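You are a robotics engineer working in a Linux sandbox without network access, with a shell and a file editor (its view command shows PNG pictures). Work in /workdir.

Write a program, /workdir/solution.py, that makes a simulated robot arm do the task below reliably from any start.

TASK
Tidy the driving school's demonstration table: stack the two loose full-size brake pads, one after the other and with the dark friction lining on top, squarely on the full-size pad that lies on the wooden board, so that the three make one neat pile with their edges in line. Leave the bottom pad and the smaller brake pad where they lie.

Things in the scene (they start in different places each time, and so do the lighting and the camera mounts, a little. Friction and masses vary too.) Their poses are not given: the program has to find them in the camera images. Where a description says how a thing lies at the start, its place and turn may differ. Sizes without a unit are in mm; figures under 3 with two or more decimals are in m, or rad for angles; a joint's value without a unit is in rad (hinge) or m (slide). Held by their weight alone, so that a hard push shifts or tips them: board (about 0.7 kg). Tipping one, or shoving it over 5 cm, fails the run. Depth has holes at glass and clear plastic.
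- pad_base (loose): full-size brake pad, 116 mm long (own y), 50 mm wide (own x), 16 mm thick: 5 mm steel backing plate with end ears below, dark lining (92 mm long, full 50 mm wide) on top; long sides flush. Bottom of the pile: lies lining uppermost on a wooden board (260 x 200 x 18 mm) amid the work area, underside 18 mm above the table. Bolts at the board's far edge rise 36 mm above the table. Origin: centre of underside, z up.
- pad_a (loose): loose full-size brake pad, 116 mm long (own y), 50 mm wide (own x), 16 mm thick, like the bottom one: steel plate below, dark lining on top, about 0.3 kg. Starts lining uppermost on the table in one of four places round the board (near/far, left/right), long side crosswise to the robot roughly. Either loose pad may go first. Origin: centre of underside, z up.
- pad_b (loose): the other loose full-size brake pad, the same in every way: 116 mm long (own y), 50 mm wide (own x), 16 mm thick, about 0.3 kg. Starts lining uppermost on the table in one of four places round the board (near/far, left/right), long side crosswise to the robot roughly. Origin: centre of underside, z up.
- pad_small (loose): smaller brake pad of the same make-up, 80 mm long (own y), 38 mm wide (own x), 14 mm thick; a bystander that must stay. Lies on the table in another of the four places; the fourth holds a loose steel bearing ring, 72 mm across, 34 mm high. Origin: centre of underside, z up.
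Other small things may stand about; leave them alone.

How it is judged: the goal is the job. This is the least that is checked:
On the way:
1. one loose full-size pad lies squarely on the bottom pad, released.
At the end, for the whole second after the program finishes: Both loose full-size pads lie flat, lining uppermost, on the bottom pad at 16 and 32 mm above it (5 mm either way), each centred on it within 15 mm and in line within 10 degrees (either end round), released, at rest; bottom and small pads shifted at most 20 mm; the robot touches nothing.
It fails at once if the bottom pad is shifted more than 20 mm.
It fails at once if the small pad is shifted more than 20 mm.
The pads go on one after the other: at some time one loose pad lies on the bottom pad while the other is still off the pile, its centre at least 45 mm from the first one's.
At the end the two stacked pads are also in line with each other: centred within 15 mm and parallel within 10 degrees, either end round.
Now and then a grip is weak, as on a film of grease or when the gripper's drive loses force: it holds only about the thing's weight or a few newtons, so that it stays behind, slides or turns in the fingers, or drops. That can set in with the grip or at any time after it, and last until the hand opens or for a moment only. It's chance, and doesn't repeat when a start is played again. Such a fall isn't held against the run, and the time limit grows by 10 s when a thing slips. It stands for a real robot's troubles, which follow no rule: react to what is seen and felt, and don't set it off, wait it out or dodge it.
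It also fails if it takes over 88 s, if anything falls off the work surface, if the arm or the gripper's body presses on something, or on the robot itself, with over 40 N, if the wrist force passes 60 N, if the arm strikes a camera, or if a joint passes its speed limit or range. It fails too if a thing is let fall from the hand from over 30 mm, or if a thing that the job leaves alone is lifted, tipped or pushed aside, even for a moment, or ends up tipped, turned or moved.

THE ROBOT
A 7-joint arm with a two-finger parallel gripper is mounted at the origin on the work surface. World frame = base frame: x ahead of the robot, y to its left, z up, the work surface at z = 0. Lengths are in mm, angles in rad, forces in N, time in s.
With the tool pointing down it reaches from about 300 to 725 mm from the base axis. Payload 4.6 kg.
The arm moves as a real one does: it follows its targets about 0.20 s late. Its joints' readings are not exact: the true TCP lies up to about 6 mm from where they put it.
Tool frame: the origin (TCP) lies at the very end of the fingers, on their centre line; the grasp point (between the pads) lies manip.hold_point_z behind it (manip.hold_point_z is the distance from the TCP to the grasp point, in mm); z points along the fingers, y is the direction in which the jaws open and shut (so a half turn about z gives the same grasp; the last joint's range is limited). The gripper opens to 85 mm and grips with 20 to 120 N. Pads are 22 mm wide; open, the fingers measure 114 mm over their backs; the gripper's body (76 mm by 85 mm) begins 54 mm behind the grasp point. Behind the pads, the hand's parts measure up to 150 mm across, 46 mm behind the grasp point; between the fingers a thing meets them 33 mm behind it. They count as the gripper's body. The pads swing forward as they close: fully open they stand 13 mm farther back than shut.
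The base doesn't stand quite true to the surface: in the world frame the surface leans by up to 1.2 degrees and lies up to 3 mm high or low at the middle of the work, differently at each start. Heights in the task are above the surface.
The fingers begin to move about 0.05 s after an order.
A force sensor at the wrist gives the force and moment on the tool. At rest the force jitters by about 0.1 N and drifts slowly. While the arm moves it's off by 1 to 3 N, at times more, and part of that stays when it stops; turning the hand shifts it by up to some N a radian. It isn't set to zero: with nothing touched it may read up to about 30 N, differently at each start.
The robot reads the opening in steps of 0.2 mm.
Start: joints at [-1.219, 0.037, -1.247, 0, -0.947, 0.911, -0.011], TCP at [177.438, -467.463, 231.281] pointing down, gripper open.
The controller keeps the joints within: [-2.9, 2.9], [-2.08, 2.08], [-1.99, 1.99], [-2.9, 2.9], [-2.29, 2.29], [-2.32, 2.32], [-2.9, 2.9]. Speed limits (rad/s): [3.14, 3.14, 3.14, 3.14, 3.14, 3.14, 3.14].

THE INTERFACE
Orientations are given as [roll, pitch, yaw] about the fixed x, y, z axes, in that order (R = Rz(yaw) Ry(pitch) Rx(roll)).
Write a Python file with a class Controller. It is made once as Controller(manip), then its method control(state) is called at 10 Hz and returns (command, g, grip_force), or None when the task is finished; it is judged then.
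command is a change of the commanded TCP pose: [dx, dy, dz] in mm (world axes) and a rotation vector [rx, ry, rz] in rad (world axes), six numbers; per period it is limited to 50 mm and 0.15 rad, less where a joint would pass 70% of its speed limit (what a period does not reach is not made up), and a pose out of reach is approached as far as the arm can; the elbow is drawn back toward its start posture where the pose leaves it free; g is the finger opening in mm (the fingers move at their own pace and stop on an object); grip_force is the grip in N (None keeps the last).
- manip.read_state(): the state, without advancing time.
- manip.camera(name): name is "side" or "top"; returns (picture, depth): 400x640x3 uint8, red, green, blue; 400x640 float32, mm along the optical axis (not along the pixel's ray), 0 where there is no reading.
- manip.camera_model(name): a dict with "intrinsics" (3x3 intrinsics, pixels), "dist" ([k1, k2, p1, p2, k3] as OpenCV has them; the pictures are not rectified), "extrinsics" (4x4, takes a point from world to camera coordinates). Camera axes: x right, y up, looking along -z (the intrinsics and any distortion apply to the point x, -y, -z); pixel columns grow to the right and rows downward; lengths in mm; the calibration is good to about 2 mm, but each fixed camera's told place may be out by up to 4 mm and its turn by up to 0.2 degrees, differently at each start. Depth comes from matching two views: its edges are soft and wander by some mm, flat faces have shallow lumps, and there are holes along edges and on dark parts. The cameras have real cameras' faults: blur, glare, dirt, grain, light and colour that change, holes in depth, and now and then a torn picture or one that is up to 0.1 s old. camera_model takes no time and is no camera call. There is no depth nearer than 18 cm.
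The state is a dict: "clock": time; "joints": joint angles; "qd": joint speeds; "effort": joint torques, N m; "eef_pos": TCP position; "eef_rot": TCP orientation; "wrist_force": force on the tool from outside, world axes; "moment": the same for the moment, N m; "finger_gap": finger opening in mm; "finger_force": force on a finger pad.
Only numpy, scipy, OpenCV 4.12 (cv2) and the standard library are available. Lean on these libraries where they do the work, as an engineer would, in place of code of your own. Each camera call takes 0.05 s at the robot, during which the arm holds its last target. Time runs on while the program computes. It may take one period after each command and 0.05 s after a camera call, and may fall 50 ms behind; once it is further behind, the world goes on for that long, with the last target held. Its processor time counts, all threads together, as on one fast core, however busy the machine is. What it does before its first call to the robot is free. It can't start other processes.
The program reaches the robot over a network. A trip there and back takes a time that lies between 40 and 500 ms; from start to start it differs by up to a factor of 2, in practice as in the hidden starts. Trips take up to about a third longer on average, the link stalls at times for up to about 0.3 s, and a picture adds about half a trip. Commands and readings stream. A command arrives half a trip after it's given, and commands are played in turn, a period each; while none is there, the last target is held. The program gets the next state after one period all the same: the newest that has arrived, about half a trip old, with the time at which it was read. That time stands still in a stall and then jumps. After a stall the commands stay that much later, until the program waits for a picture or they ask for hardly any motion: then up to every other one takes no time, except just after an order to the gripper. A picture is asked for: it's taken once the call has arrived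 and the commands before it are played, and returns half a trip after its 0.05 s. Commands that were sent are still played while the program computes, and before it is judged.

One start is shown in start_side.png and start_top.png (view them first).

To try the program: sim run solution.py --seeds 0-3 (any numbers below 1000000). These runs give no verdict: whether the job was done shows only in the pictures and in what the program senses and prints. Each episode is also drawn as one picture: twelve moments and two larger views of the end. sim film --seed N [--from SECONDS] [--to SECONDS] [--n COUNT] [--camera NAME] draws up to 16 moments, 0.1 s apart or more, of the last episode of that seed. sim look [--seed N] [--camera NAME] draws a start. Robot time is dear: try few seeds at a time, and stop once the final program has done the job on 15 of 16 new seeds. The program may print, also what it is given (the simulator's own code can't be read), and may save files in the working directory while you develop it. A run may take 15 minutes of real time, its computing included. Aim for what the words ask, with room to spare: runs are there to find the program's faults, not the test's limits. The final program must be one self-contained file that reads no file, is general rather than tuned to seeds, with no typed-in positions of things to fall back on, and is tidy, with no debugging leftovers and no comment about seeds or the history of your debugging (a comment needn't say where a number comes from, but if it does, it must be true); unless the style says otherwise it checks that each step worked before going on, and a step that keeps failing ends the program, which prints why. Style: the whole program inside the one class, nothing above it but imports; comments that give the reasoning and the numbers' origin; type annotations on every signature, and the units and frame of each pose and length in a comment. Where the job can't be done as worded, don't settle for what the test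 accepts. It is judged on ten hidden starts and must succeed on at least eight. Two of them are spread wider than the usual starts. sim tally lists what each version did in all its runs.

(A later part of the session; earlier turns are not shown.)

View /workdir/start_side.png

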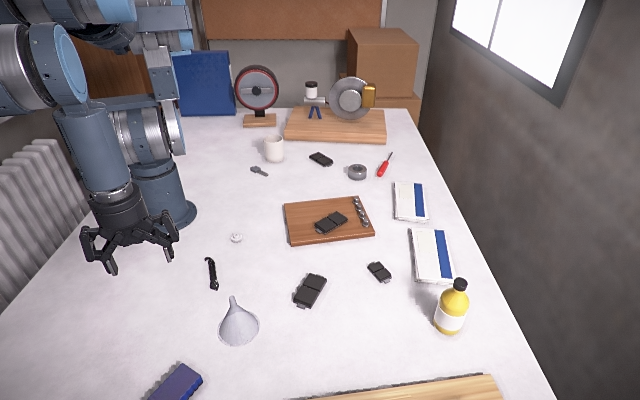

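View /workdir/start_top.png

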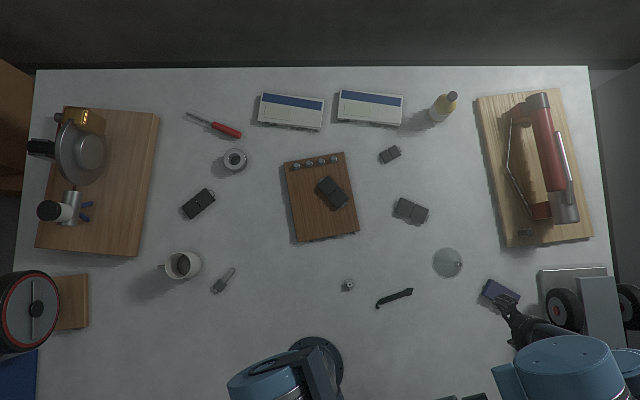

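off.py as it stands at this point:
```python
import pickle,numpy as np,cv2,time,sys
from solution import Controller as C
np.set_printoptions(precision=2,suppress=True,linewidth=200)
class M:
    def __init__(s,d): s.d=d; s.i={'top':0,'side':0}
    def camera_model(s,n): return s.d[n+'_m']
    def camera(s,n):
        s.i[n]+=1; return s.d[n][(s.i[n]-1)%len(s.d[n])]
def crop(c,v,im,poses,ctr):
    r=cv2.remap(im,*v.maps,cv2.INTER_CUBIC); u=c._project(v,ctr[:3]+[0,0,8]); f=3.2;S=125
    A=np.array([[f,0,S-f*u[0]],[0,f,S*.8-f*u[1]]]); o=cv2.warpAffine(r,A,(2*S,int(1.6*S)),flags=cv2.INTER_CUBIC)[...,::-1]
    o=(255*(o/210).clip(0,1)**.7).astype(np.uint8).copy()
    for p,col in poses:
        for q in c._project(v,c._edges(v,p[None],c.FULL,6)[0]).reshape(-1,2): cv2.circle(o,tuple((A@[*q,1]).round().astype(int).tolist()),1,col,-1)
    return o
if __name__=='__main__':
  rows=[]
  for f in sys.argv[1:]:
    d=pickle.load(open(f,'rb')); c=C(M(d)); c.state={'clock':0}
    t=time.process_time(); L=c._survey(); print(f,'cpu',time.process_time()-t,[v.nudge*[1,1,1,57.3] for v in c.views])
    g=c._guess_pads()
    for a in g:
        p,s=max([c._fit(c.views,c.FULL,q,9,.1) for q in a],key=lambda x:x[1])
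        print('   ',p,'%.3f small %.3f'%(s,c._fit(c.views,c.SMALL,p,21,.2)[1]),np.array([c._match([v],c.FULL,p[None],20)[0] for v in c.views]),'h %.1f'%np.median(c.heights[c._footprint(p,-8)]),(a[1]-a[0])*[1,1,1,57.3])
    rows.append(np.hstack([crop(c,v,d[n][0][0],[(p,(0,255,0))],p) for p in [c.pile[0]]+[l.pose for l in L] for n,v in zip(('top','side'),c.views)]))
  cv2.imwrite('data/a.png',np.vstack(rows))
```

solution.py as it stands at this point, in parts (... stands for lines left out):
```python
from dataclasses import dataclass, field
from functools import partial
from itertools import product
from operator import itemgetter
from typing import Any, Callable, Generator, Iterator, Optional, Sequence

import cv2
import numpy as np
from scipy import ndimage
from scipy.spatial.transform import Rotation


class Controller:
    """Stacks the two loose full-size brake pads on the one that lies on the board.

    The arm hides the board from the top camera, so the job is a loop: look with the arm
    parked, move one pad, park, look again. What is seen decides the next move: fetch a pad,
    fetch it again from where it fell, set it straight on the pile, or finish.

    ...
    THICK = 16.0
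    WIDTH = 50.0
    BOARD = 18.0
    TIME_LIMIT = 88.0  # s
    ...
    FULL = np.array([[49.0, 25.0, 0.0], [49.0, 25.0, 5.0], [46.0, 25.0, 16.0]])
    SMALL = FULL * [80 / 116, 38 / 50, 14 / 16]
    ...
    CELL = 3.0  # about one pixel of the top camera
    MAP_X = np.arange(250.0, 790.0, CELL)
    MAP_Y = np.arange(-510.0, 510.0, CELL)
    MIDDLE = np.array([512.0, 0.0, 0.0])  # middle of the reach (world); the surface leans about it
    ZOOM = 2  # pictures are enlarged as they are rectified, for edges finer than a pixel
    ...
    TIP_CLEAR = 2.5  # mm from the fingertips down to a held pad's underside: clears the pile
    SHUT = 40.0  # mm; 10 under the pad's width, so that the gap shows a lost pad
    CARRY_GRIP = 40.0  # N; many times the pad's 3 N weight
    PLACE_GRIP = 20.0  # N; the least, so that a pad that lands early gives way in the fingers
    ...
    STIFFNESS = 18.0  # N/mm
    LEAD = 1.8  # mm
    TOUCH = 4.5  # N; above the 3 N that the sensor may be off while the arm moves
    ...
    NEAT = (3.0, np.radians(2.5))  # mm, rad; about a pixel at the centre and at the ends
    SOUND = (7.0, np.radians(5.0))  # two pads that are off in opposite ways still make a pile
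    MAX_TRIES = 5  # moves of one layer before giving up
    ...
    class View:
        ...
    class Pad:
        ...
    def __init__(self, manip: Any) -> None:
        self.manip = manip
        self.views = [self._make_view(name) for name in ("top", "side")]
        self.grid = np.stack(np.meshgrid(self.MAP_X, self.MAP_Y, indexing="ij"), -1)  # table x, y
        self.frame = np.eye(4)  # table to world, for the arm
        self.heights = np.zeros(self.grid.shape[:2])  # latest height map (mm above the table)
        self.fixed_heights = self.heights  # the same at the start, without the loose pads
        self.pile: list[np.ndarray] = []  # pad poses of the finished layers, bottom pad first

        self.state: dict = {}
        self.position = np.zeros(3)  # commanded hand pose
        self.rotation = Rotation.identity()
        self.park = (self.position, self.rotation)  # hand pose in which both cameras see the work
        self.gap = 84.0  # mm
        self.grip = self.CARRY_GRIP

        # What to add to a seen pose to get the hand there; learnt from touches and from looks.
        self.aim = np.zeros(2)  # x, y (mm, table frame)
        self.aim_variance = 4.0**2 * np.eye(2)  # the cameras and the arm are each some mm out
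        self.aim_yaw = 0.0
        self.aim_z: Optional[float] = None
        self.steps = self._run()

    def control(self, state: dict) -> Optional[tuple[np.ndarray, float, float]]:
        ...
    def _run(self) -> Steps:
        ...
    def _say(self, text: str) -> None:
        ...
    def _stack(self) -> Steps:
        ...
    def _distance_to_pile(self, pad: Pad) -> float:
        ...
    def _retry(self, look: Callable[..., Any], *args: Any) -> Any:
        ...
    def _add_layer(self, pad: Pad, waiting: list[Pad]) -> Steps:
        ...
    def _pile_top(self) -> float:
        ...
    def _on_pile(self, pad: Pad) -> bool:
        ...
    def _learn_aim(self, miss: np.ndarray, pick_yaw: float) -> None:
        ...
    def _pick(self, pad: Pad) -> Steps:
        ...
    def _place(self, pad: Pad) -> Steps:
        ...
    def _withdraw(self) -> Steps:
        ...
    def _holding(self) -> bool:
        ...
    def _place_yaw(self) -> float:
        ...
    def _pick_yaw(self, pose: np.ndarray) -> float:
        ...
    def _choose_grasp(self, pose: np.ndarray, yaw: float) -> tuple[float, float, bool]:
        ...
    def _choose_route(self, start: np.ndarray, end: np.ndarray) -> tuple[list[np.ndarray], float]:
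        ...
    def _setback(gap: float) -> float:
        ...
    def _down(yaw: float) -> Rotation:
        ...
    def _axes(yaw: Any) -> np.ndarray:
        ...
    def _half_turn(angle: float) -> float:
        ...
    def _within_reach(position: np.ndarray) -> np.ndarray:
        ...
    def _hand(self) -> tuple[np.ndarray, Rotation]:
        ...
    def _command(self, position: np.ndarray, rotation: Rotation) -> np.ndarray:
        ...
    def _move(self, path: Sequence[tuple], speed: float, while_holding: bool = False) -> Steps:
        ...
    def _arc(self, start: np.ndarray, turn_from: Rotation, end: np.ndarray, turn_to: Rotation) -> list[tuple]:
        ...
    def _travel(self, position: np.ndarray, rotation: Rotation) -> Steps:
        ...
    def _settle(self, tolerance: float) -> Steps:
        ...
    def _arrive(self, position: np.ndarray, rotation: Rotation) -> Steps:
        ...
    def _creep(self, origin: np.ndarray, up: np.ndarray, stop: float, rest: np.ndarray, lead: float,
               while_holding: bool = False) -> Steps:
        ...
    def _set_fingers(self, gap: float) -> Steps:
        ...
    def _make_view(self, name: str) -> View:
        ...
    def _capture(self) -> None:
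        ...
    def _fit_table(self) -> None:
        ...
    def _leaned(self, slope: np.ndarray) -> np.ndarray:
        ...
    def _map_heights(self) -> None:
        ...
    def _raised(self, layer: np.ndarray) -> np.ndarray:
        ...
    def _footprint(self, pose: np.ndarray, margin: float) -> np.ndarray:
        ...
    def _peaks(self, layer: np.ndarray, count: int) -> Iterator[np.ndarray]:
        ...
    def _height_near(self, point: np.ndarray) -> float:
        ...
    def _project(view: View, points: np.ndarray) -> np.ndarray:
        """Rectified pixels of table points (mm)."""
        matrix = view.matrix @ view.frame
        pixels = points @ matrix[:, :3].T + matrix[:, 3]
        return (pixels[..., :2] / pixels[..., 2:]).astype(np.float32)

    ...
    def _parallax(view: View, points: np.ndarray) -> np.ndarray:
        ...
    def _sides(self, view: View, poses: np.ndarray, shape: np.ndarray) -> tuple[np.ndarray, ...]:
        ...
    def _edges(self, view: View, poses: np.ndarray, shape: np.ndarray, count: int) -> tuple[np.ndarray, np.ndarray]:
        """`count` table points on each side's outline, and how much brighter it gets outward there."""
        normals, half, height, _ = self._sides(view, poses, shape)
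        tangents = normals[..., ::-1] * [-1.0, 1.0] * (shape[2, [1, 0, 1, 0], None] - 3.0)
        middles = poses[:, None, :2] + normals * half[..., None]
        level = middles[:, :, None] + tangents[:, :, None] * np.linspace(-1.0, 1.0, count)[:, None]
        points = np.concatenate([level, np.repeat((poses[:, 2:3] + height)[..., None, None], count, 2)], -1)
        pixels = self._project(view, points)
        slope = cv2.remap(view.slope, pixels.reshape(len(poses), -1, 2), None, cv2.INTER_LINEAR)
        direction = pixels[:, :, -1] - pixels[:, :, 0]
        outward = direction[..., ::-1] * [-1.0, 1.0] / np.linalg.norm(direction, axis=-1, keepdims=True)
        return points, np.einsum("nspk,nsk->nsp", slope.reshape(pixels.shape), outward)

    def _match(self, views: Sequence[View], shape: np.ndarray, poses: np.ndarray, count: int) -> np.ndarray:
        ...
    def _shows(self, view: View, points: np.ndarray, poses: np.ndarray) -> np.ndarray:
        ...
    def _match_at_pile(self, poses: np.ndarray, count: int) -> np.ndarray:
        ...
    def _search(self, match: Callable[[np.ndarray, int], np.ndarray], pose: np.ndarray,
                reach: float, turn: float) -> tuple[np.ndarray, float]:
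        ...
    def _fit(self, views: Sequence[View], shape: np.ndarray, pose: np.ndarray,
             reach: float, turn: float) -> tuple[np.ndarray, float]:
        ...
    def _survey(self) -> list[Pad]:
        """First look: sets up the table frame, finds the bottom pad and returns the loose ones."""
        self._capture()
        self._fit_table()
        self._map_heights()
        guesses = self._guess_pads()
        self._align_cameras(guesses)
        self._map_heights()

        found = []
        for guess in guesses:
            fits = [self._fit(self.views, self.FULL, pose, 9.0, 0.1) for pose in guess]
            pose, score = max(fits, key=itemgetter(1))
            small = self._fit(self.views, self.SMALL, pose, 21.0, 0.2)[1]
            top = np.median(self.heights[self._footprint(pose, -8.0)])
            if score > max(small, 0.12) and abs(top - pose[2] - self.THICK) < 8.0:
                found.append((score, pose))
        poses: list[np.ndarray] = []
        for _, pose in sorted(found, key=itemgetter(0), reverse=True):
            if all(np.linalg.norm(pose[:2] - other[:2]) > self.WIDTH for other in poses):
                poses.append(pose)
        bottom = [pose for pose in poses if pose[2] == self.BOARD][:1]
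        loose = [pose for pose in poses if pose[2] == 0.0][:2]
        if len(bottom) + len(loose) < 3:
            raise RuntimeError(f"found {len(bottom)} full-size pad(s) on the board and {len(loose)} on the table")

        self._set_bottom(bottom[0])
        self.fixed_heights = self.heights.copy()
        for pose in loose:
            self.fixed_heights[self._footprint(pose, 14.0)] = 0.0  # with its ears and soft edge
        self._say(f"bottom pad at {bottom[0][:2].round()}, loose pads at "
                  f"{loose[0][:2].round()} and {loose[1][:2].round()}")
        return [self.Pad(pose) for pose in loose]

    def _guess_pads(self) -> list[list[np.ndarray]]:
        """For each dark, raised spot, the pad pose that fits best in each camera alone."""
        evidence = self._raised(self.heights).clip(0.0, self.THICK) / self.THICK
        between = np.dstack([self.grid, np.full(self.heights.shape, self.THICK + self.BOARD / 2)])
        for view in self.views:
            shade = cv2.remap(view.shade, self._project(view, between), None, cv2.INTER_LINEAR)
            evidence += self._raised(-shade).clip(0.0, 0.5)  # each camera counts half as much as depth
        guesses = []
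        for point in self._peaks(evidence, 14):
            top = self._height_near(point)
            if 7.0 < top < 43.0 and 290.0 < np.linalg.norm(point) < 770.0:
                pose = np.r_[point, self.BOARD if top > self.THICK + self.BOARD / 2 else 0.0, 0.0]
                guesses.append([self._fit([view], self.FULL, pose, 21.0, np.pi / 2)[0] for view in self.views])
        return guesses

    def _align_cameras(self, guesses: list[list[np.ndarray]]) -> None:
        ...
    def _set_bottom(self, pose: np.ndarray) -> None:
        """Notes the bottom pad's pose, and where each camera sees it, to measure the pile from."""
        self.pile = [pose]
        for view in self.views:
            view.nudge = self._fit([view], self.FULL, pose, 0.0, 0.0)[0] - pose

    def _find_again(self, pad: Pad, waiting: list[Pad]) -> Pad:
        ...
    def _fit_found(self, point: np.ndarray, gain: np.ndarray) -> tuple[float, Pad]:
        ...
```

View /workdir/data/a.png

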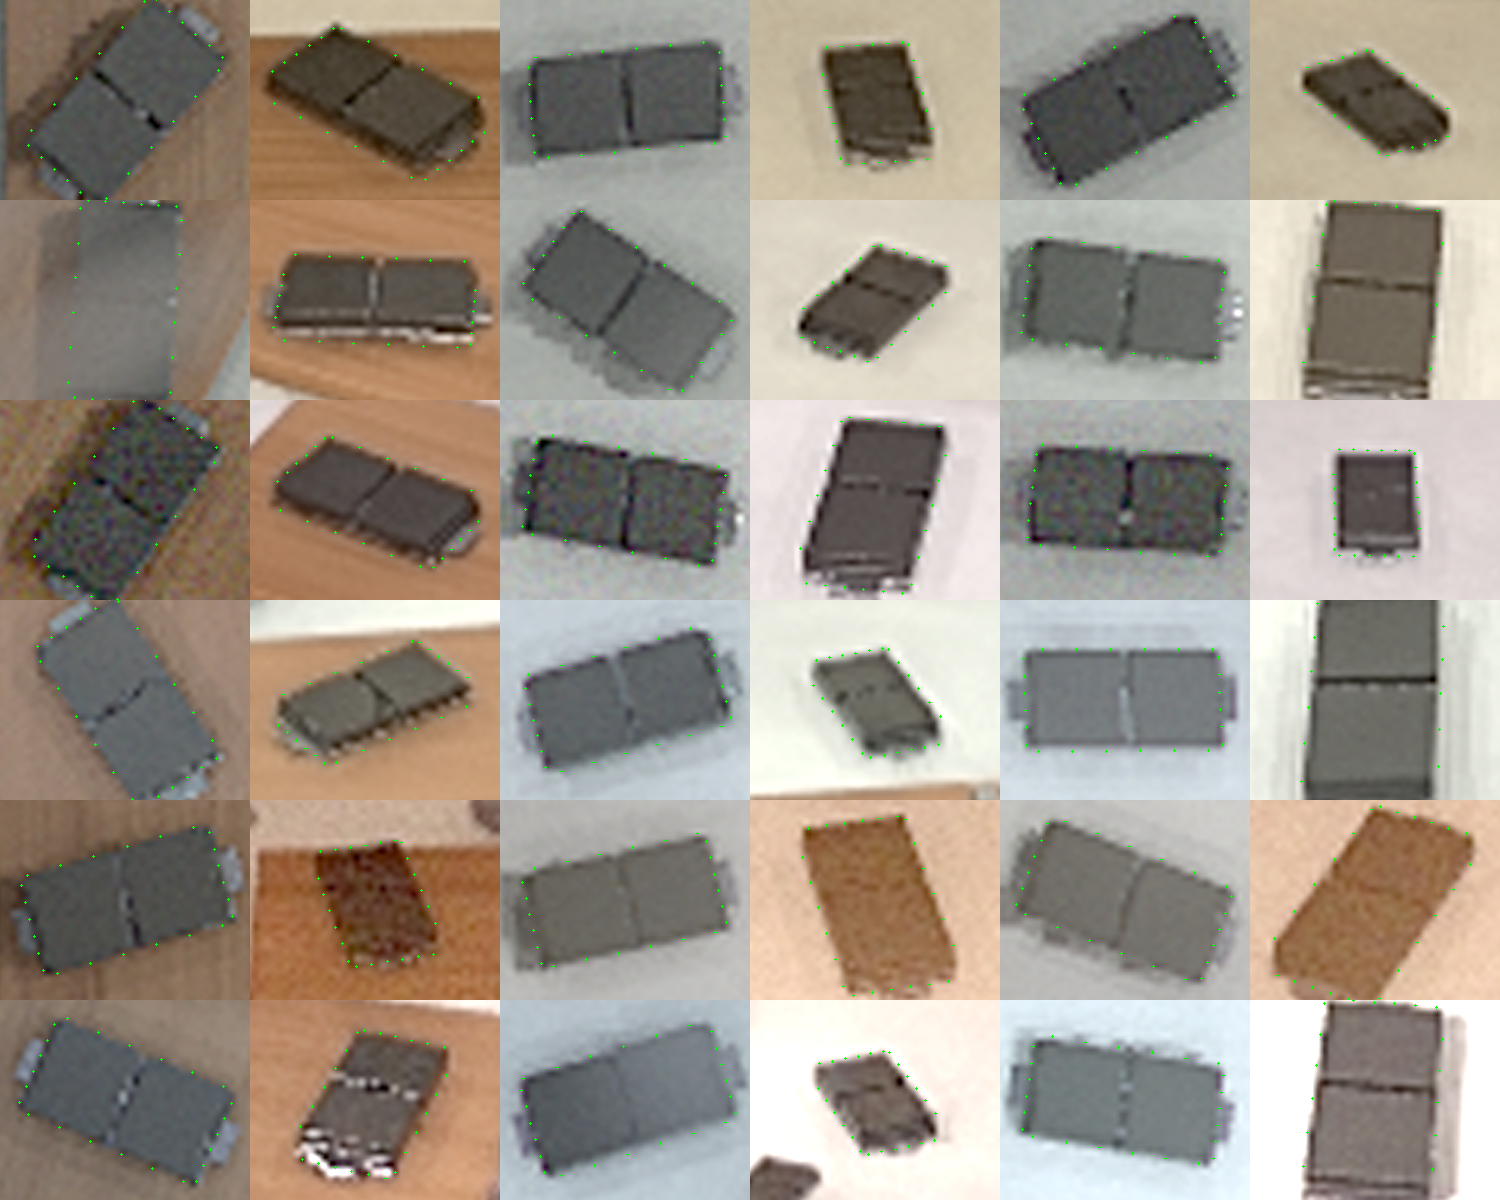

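```bash
cd /workdir; python3 - <<'E'
s=open('solution.py').read()
def rep(a,b):
    global s
    assert s.count(a)==1,a
    s=s.replace(a,b)
rep('''        matrix = view.matrix @ view.frame
        pixels = points @ matrix[:, :3].T + matrix[:, 3]
        return (pixels[..., :2] / pixels[..., 2:]).astype(np.float32)
''','''        pixels = cv2.perspectiveTransform(points.astype(np.float32).reshape(1, -1, 3), view.matrix @ view.frame)
        return pixels.reshape(*points.shape[:-1], 2)
''')
rep('''        level = middles[:, :, None] + tangents[:, :, None] * np.linspace(-1.0, 1.0, count)[:, None]
        points = np.concatenate([level, np.repeat((poses[:, 2:3] + height)[..., None, None], count, 2)], -1)
''','''        points = np.empty((len(poses), 4, count, 3), np.float32)
        for axis in (0, 1):
            points[..., axis] = middles[..., axis, None] + tangents[..., axis, None] * np.linspace(-1.0, 1.0, count)
        points[..., 2] = (poses[:, 2:3] + height)[..., None]
''')
rep('''        return points, np.einsum("nspk,nsk->nsp", slope.reshape(pixels.shape), outward)''',
'''        slope = slope.reshape(pixels.shape)
        return points, slope[..., 0] * outward[..., :1] + slope[..., 1] * outward[..., 1:]''')
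rep('''            fits = [self._fit(self.views, self.FULL, pose, 9.0, 0.1) for pose in guess]
            pose, score = max(fits, key=itemgetter(1))
            small = self._fit(self.views, self.SMALL, pose, 21.0, 0.2)[1]
            top = np.median(self.heights[self._footprint(pose, -8.0)])
            if score > max(small, 0.12) and abs(top - pose[2] - self.THICK) < 8.0:
                found.append((score, pose))
''','''            fits = [self._fit(self.views, self.FULL, pose, 6.0, 0.1) for pose in guess]
            pose, score = max(fits, key=itemgetter(1))
            # Pads score 0.3 to 0.7; other things mostly under 0.2, the ring up to 0.25.
            if score > 0.15 and self._stands_like_pad(pose):
                if score > self._fit(self.views, self.SMALL, pose, 21.0, 0.2)[1]:
                    found.append((score, pose))
''')
rep('''    def _guess_pads(self)''','''    def _stands_like_pad(self, pose: np.ndarray) -> bool:
        """Whether the height map has a level top at a pad pose; the ring and the bolts have none."""
        error = self.heights[self._footprint(pose, -7.0)] - pose[2] - self.THICK
        return bool(np.percentile(abs(error), 70) < self.THICK / 2)

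    def _guess_pads(self)''')
rep('''            view.nudge = self._fit([view], self.FULL, pose, 0.0, 0.0)[0] - pose
''','''            view.nudge = self._search(partial(self._match_lining, view, pose), pose, 0.0, 0.0)[0] - pose

    def _match_lining(self, view: View, pose: np.ndarray, poses: np.ndarray, count: int) -> np.ndarray:
        """How well the bottom pad fits at `poses`, judged by the edges that a pad on it will show.

        Sides that face the camera count little: their steel glints, and they stay the bottom
        pad's own. The cameras' turn is known well, so the yaw is held at that of `pose`.
        """
        facing = self._sides(view, pose[None], self.FULL)[0][0] @ self._parallax(view, pose[:3]) < -0.5
        score = self._edges(view, poses, self.FULL, count)[1].mean(-1) @ np.where(facing, 0.2, 1.0)
        return score - 10.0 * abs(poses[:, 3] - pose[3])
''')
rep('''        self.grip = self.CARRY_GRIP

''','''        self.grip = self.CARRY_GRIP
        self.shift = 0.0  # from the held pad's centre to the TCP, along the hand's x axis (mm)
        self.tip_height = self.TIP_CLEAR  # of the fingertips above the held pad's underside (mm)

''')
open('solution.py','w').write(s)
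E
sed -i "s/'h %.1f'%np.median(c.heights\[c._footprint(p,-8)\])/'h %.1f'%np.percentile(abs(c.heights[c._footprint(p,-7)]-p[2]-16),70)/" off.py
OMP_NUM_THREADS=1 python3 off.py data/p?.pkl | grep -v ' 0.[01].. small'
cat > mkdev.py <<'E'
import sys
s=open('solution.py').read().replace('class Controller:','class Base:')
s+='''
import pickle, time
class Rec:
    def __init__(s,m): s.m=m; s.pics=[]
    def camera_model(s,n): return s.m.camera_model(n)
    def camera(s,n):
        r=s.m.camera(n); s.pics.append((n,r)); return r
class Controller(Base):
    def __init__(s,m):
        s.rec=Rec(m); super().__init__(s.rec); s.log=[]; s.looks=[]
    def _find_again(s,pad,waiting):
        import copy
        e=dict(i=len(s.rec.pics),pile=copy.deepcopy(s.pile),pad=(pad.pose.copy(),pad.lean.copy()),waiting=[w.pose.copy() for w in waiting]); s.looks.append(e)
        r=super()._find_again(pad,waiting); e['found']=r.pose.copy(); print('      found',(r.pose-s.pile[0]).round(2),r.lean.round(2),'aim',s.aim.round(1),s.aim_z); return r
    def control(s,st):
        try: r=super().control(st)
        except Exception:
            import traceback; traceback.print_exc(); r=None
        s.log.append((st,s.position.copy(),s._hand()[0],s.gap))
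        if r is None:
            name='/workdir/data/r_%d_%d.pkl'%(tuple(s.pile[0][:2].round()) if s.pile else (0,time.time()))
            pickle.dump(dict(pics=s.rec.pics,log=s.log,looks=s.looks,top_m=s.rec.camera_model('top'),side_m=s.rec.camera_model('side')),open(name,'wb')); print(name)
        return r
'''
if len(sys.argv)>1: s+=open(sys.argv[1]).read()
open('dev.py','w').write(s)
E
python3 mkdev.py; sim run dev.py --seeds 0-1
```

```text
[  0.0 s] bottom pad at [462. -62.], loose pads at [511. 161.] and [562. 349.]
data/p0.pkl cpu 1.576078959 [array([-0.3, -0.7,  0. ,  0. ]), array([-0.7,  1.3,  0. ,  0. ])]
    [462.3 -61.7  18.   -0.7] 0.506 small 0.253 [0.49 0.52] h 2.9 [-0.3  3.3  0.   0. ]
    [511.   160.7    0.    -1.46] 0.620 small 0.246 [0.62 0.62] h 2.5 [-0.3 -0.3  0.   0. ]
    [562.   349.     0.    -1.05] 0.597 small 0.275 [0.55 0.65] h 2.3 [ 0.7 -2.   0.  -0.7]
[  0.0 s] bottom pad at [476. -23.], loose pads at [655. 218.] and [ 564. -303.]
data/p1.pkl cpu 1.7446693840000007 [array([0.4, 0.3, 0. , 0. ]), array([-0.3,  0.7,  0. ,  0. ])]
    [ 564.3  -302.7     0.      1.43] 0.554 small 0.182 [0.52 0.58] h 1.5 [ 0.7  0.6  0.  -0.7]
    [655.   217.9    0.     0.98] 0.575 small 0.264 [0.49 0.66] h 2.1 [-1.3 -0.4  0.   1.1]
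    [476.4  -22.9   18.    -0.08] 0.390 small 0.219 [0.29 0.49] h 2.4 [-1.  -1.3  0.  -3.3]
[  0.0 s] bottom pad at [520.  13.], loose pads at [ 432. -150.] and [604. 274.]
data/p2.pkl cpu 1.8734525699999995 [array([ 0. , -0.3,  0. ,  0. ]), array([-0.7, -1. ,  0. ,  0. ])]
    [604.3  273.9    0.    -1.62] 0.661 small 0.201 [0.62 0.7 ] h 1.5 [ 0.  -0.4  0.  -1.1]
    [519.7   13.3   18.    -0.59] 0.599 small 0.276 [0.62 0.58] h 3.5 [-1.3  1.7  0.   1.1]
    [430.4  241.     0.     1.55] 0.251 small 0.156 [0.15 0.35] h 12.6 [  -4.4   -10.6     0.   -163.41]
    [ 431.6  -149.7     0.      1.41] 0.674 small 0.227 [0.64 0.7 ] h 4.6 [ 0.7 -0.6  0.   0.4]
[  0.0 s] bottom pad at [528. 107.], loose pads at [639. 305.] and [ 426. -339.]
data/p3.pkl cpu 1.7242817709999994 [array([-0.3,  0. ,  0. ,  0. ]), array([-0.7, -3.6,  0. ,  0. ])]
    [528.   106.9   18.     0.58] 0.511 small 0.292 [0.53 0.5 ] h 1.7 [ 0.6 -0.1  0.   0. ]
    [638.7 305.3   0.   -1.3] 0.591 small 0.277 [0.56 0.62] h 2.6 [ 0.  -1.6  0.  -0.4]
    [ 425.6  -339.      0.     -1.59] 0.492 small 0.183 [0.44 0.54] h 2.4 [-1.4  3.4  0.   0. ]
[  0.0 s] bottom pad at [400. 127.], loose pads at [ 558. -182.] and [ 365. -247.]
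data/p4.pkl cpu 1.750527193 [array([0., 0., 0., 0.]), array([-1.,  0.,  0.,  0.])]
    [400.   126.7   18.    -1.28] 0.488 small 0.186 [0.55 0.42] h 1.7 [-0.7 -0.7  0.   0. ]
    [475.4  282.     0.    -1.48] 0.228 small 0.156 [0.17 0.29] h 11.7 [-1.3  4.7  0.   3.8]
    [ 364.6 -247.     0.     1.2] 0.332 small 0.107 [0.34 0.32] h 1.9 [0.4 1.  0.  0.8]
    [ 558.   -182.3     0.     -1.35] 0.369 small 0.102 [0.39 0.35] h 2.9 [0.9 0.6 0.  0.4]
[  0.0 s] bottom pad at [591.   3.], loose pads at [499. 359.] and [ 558. -312.]
data/p5.pkl cpu 1.6761105040000004 [array([0., 0., 0., 0.]), array([-0.7, -1.1,  0. ,  0. ])]
    [ 558.   -312.3     0.      1.39] 0.559 small 0.155 [0.51 0.61] h 3.0 [ 0.6 -1.3  0.   0.8]
    [498.7  359.     0.    -1.26] 0.565 small 0.246 [0.47 0.66] h 1.5 [-1.7 -1.3  0.   0. ]
    [591.3    2.9   18.     1.15] 0.522 small 0.239 [0.56 0.49] h 2.6 [0.9 2.3 0.  2.3]
seed 0: ran (83.29 s, 0.4 s of it while the program computed)
  peaks (forces smoothed over 0.04 s; joint_speed as a share of its limit): {'wrist_N': 20.68, 'joint_speed': 0.42}
  printed:
    [  0.0 s] bottom pad at [476. -23.], loose pads at [655. 218.] and [ 564. -303.]
    [ 17.3 s] the pad touched down 6 mm above the pile's height
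          found [ 6.16  2.76 16.    3.03] [0. 0. 0.] aim [0. 0.] 0.027216944150490974
    [ 20.0 s] layer 1: 6.7 mm and 6.4 deg off the bottom pad
          found [ 2.32  1.48 16.   -3.02] [0. 0. 0.] aim [0. 0.] 1.030848804158316
    [ 33.5 s] layer 1: 2.7 mm and 6.9 deg off the bottom pad
          found [-0.03  3.3  16.    3.04] [0. 0. 0.] aim [0. 0.] 1.7411485856305122
    [ 46.9 s] layer 1: 3.3 mm and 5.9 deg off the bottom pad
          found [ 0.98  2.61 16.    3.16] [0. 0. 0.] aim [0. 0.] 2.8035237437266805
    [ 60.2 s] layer 1: 2.8 mm and 1.2 deg off the bottom pad
    [ 77.5 s] the pad touched down 4 mm above the pile's height
          found [ 1.5 -0.6 32.   3.1] [0. 0. 0.] aim [-0.2 -2.5] -1.5631626609625107
    [ 80.2 s] layer 2: 1.6 mm and 2.3 deg off the bottom pad
    [ 80.2 s] done: three pads in one pile
    /workdir/data/r_476_-23.pkl
seed 1: ran (62.35 s, 0.28 s of it while the program computed)
  peaks (forces smoothed over 0.04 s; joint_speed as a share of its limit): {'wrist_N': 20.57, 'joint_speed': 0.31}
  printed:
    [  0.0 s] bottom pad at [528. 107.], loose pads at [639. 305.] and [ 426. -339.]
          found [ 0.45  2.06 16.   -3.14] [0. 0. 0.] aim [0. 0.] -2.3106550405918167
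    [ 24.0 s] layer 1: 2.1 mm and 0.1 deg off the bottom pad
          found [ 1.42  3.14 32.   -3.14] [0. 0. 0.] aim [-1.6 -2.5] 0.8627517564730134
    [ 44.6 s] layer 2: 3.4 mm and 0.1 deg off the bottom pad
          found [-0.25  0.7  32.   -3.14] [0. 0. 0.] aim [-3.3 -4.6] 1.8245744073726808
    [ 59.1 s] layer 2: 0.7 mm and 0.2 deg off the bottom pad
    [ 59.1 s] done: three pads in one pile
    /workdir/data/r_528_107.pkl
seed 0 drawn, picture: /workdir/pics/film_9_0.png
seed 1 drawn, picture: /workdir/pics/film_9_1.png
2 run
```

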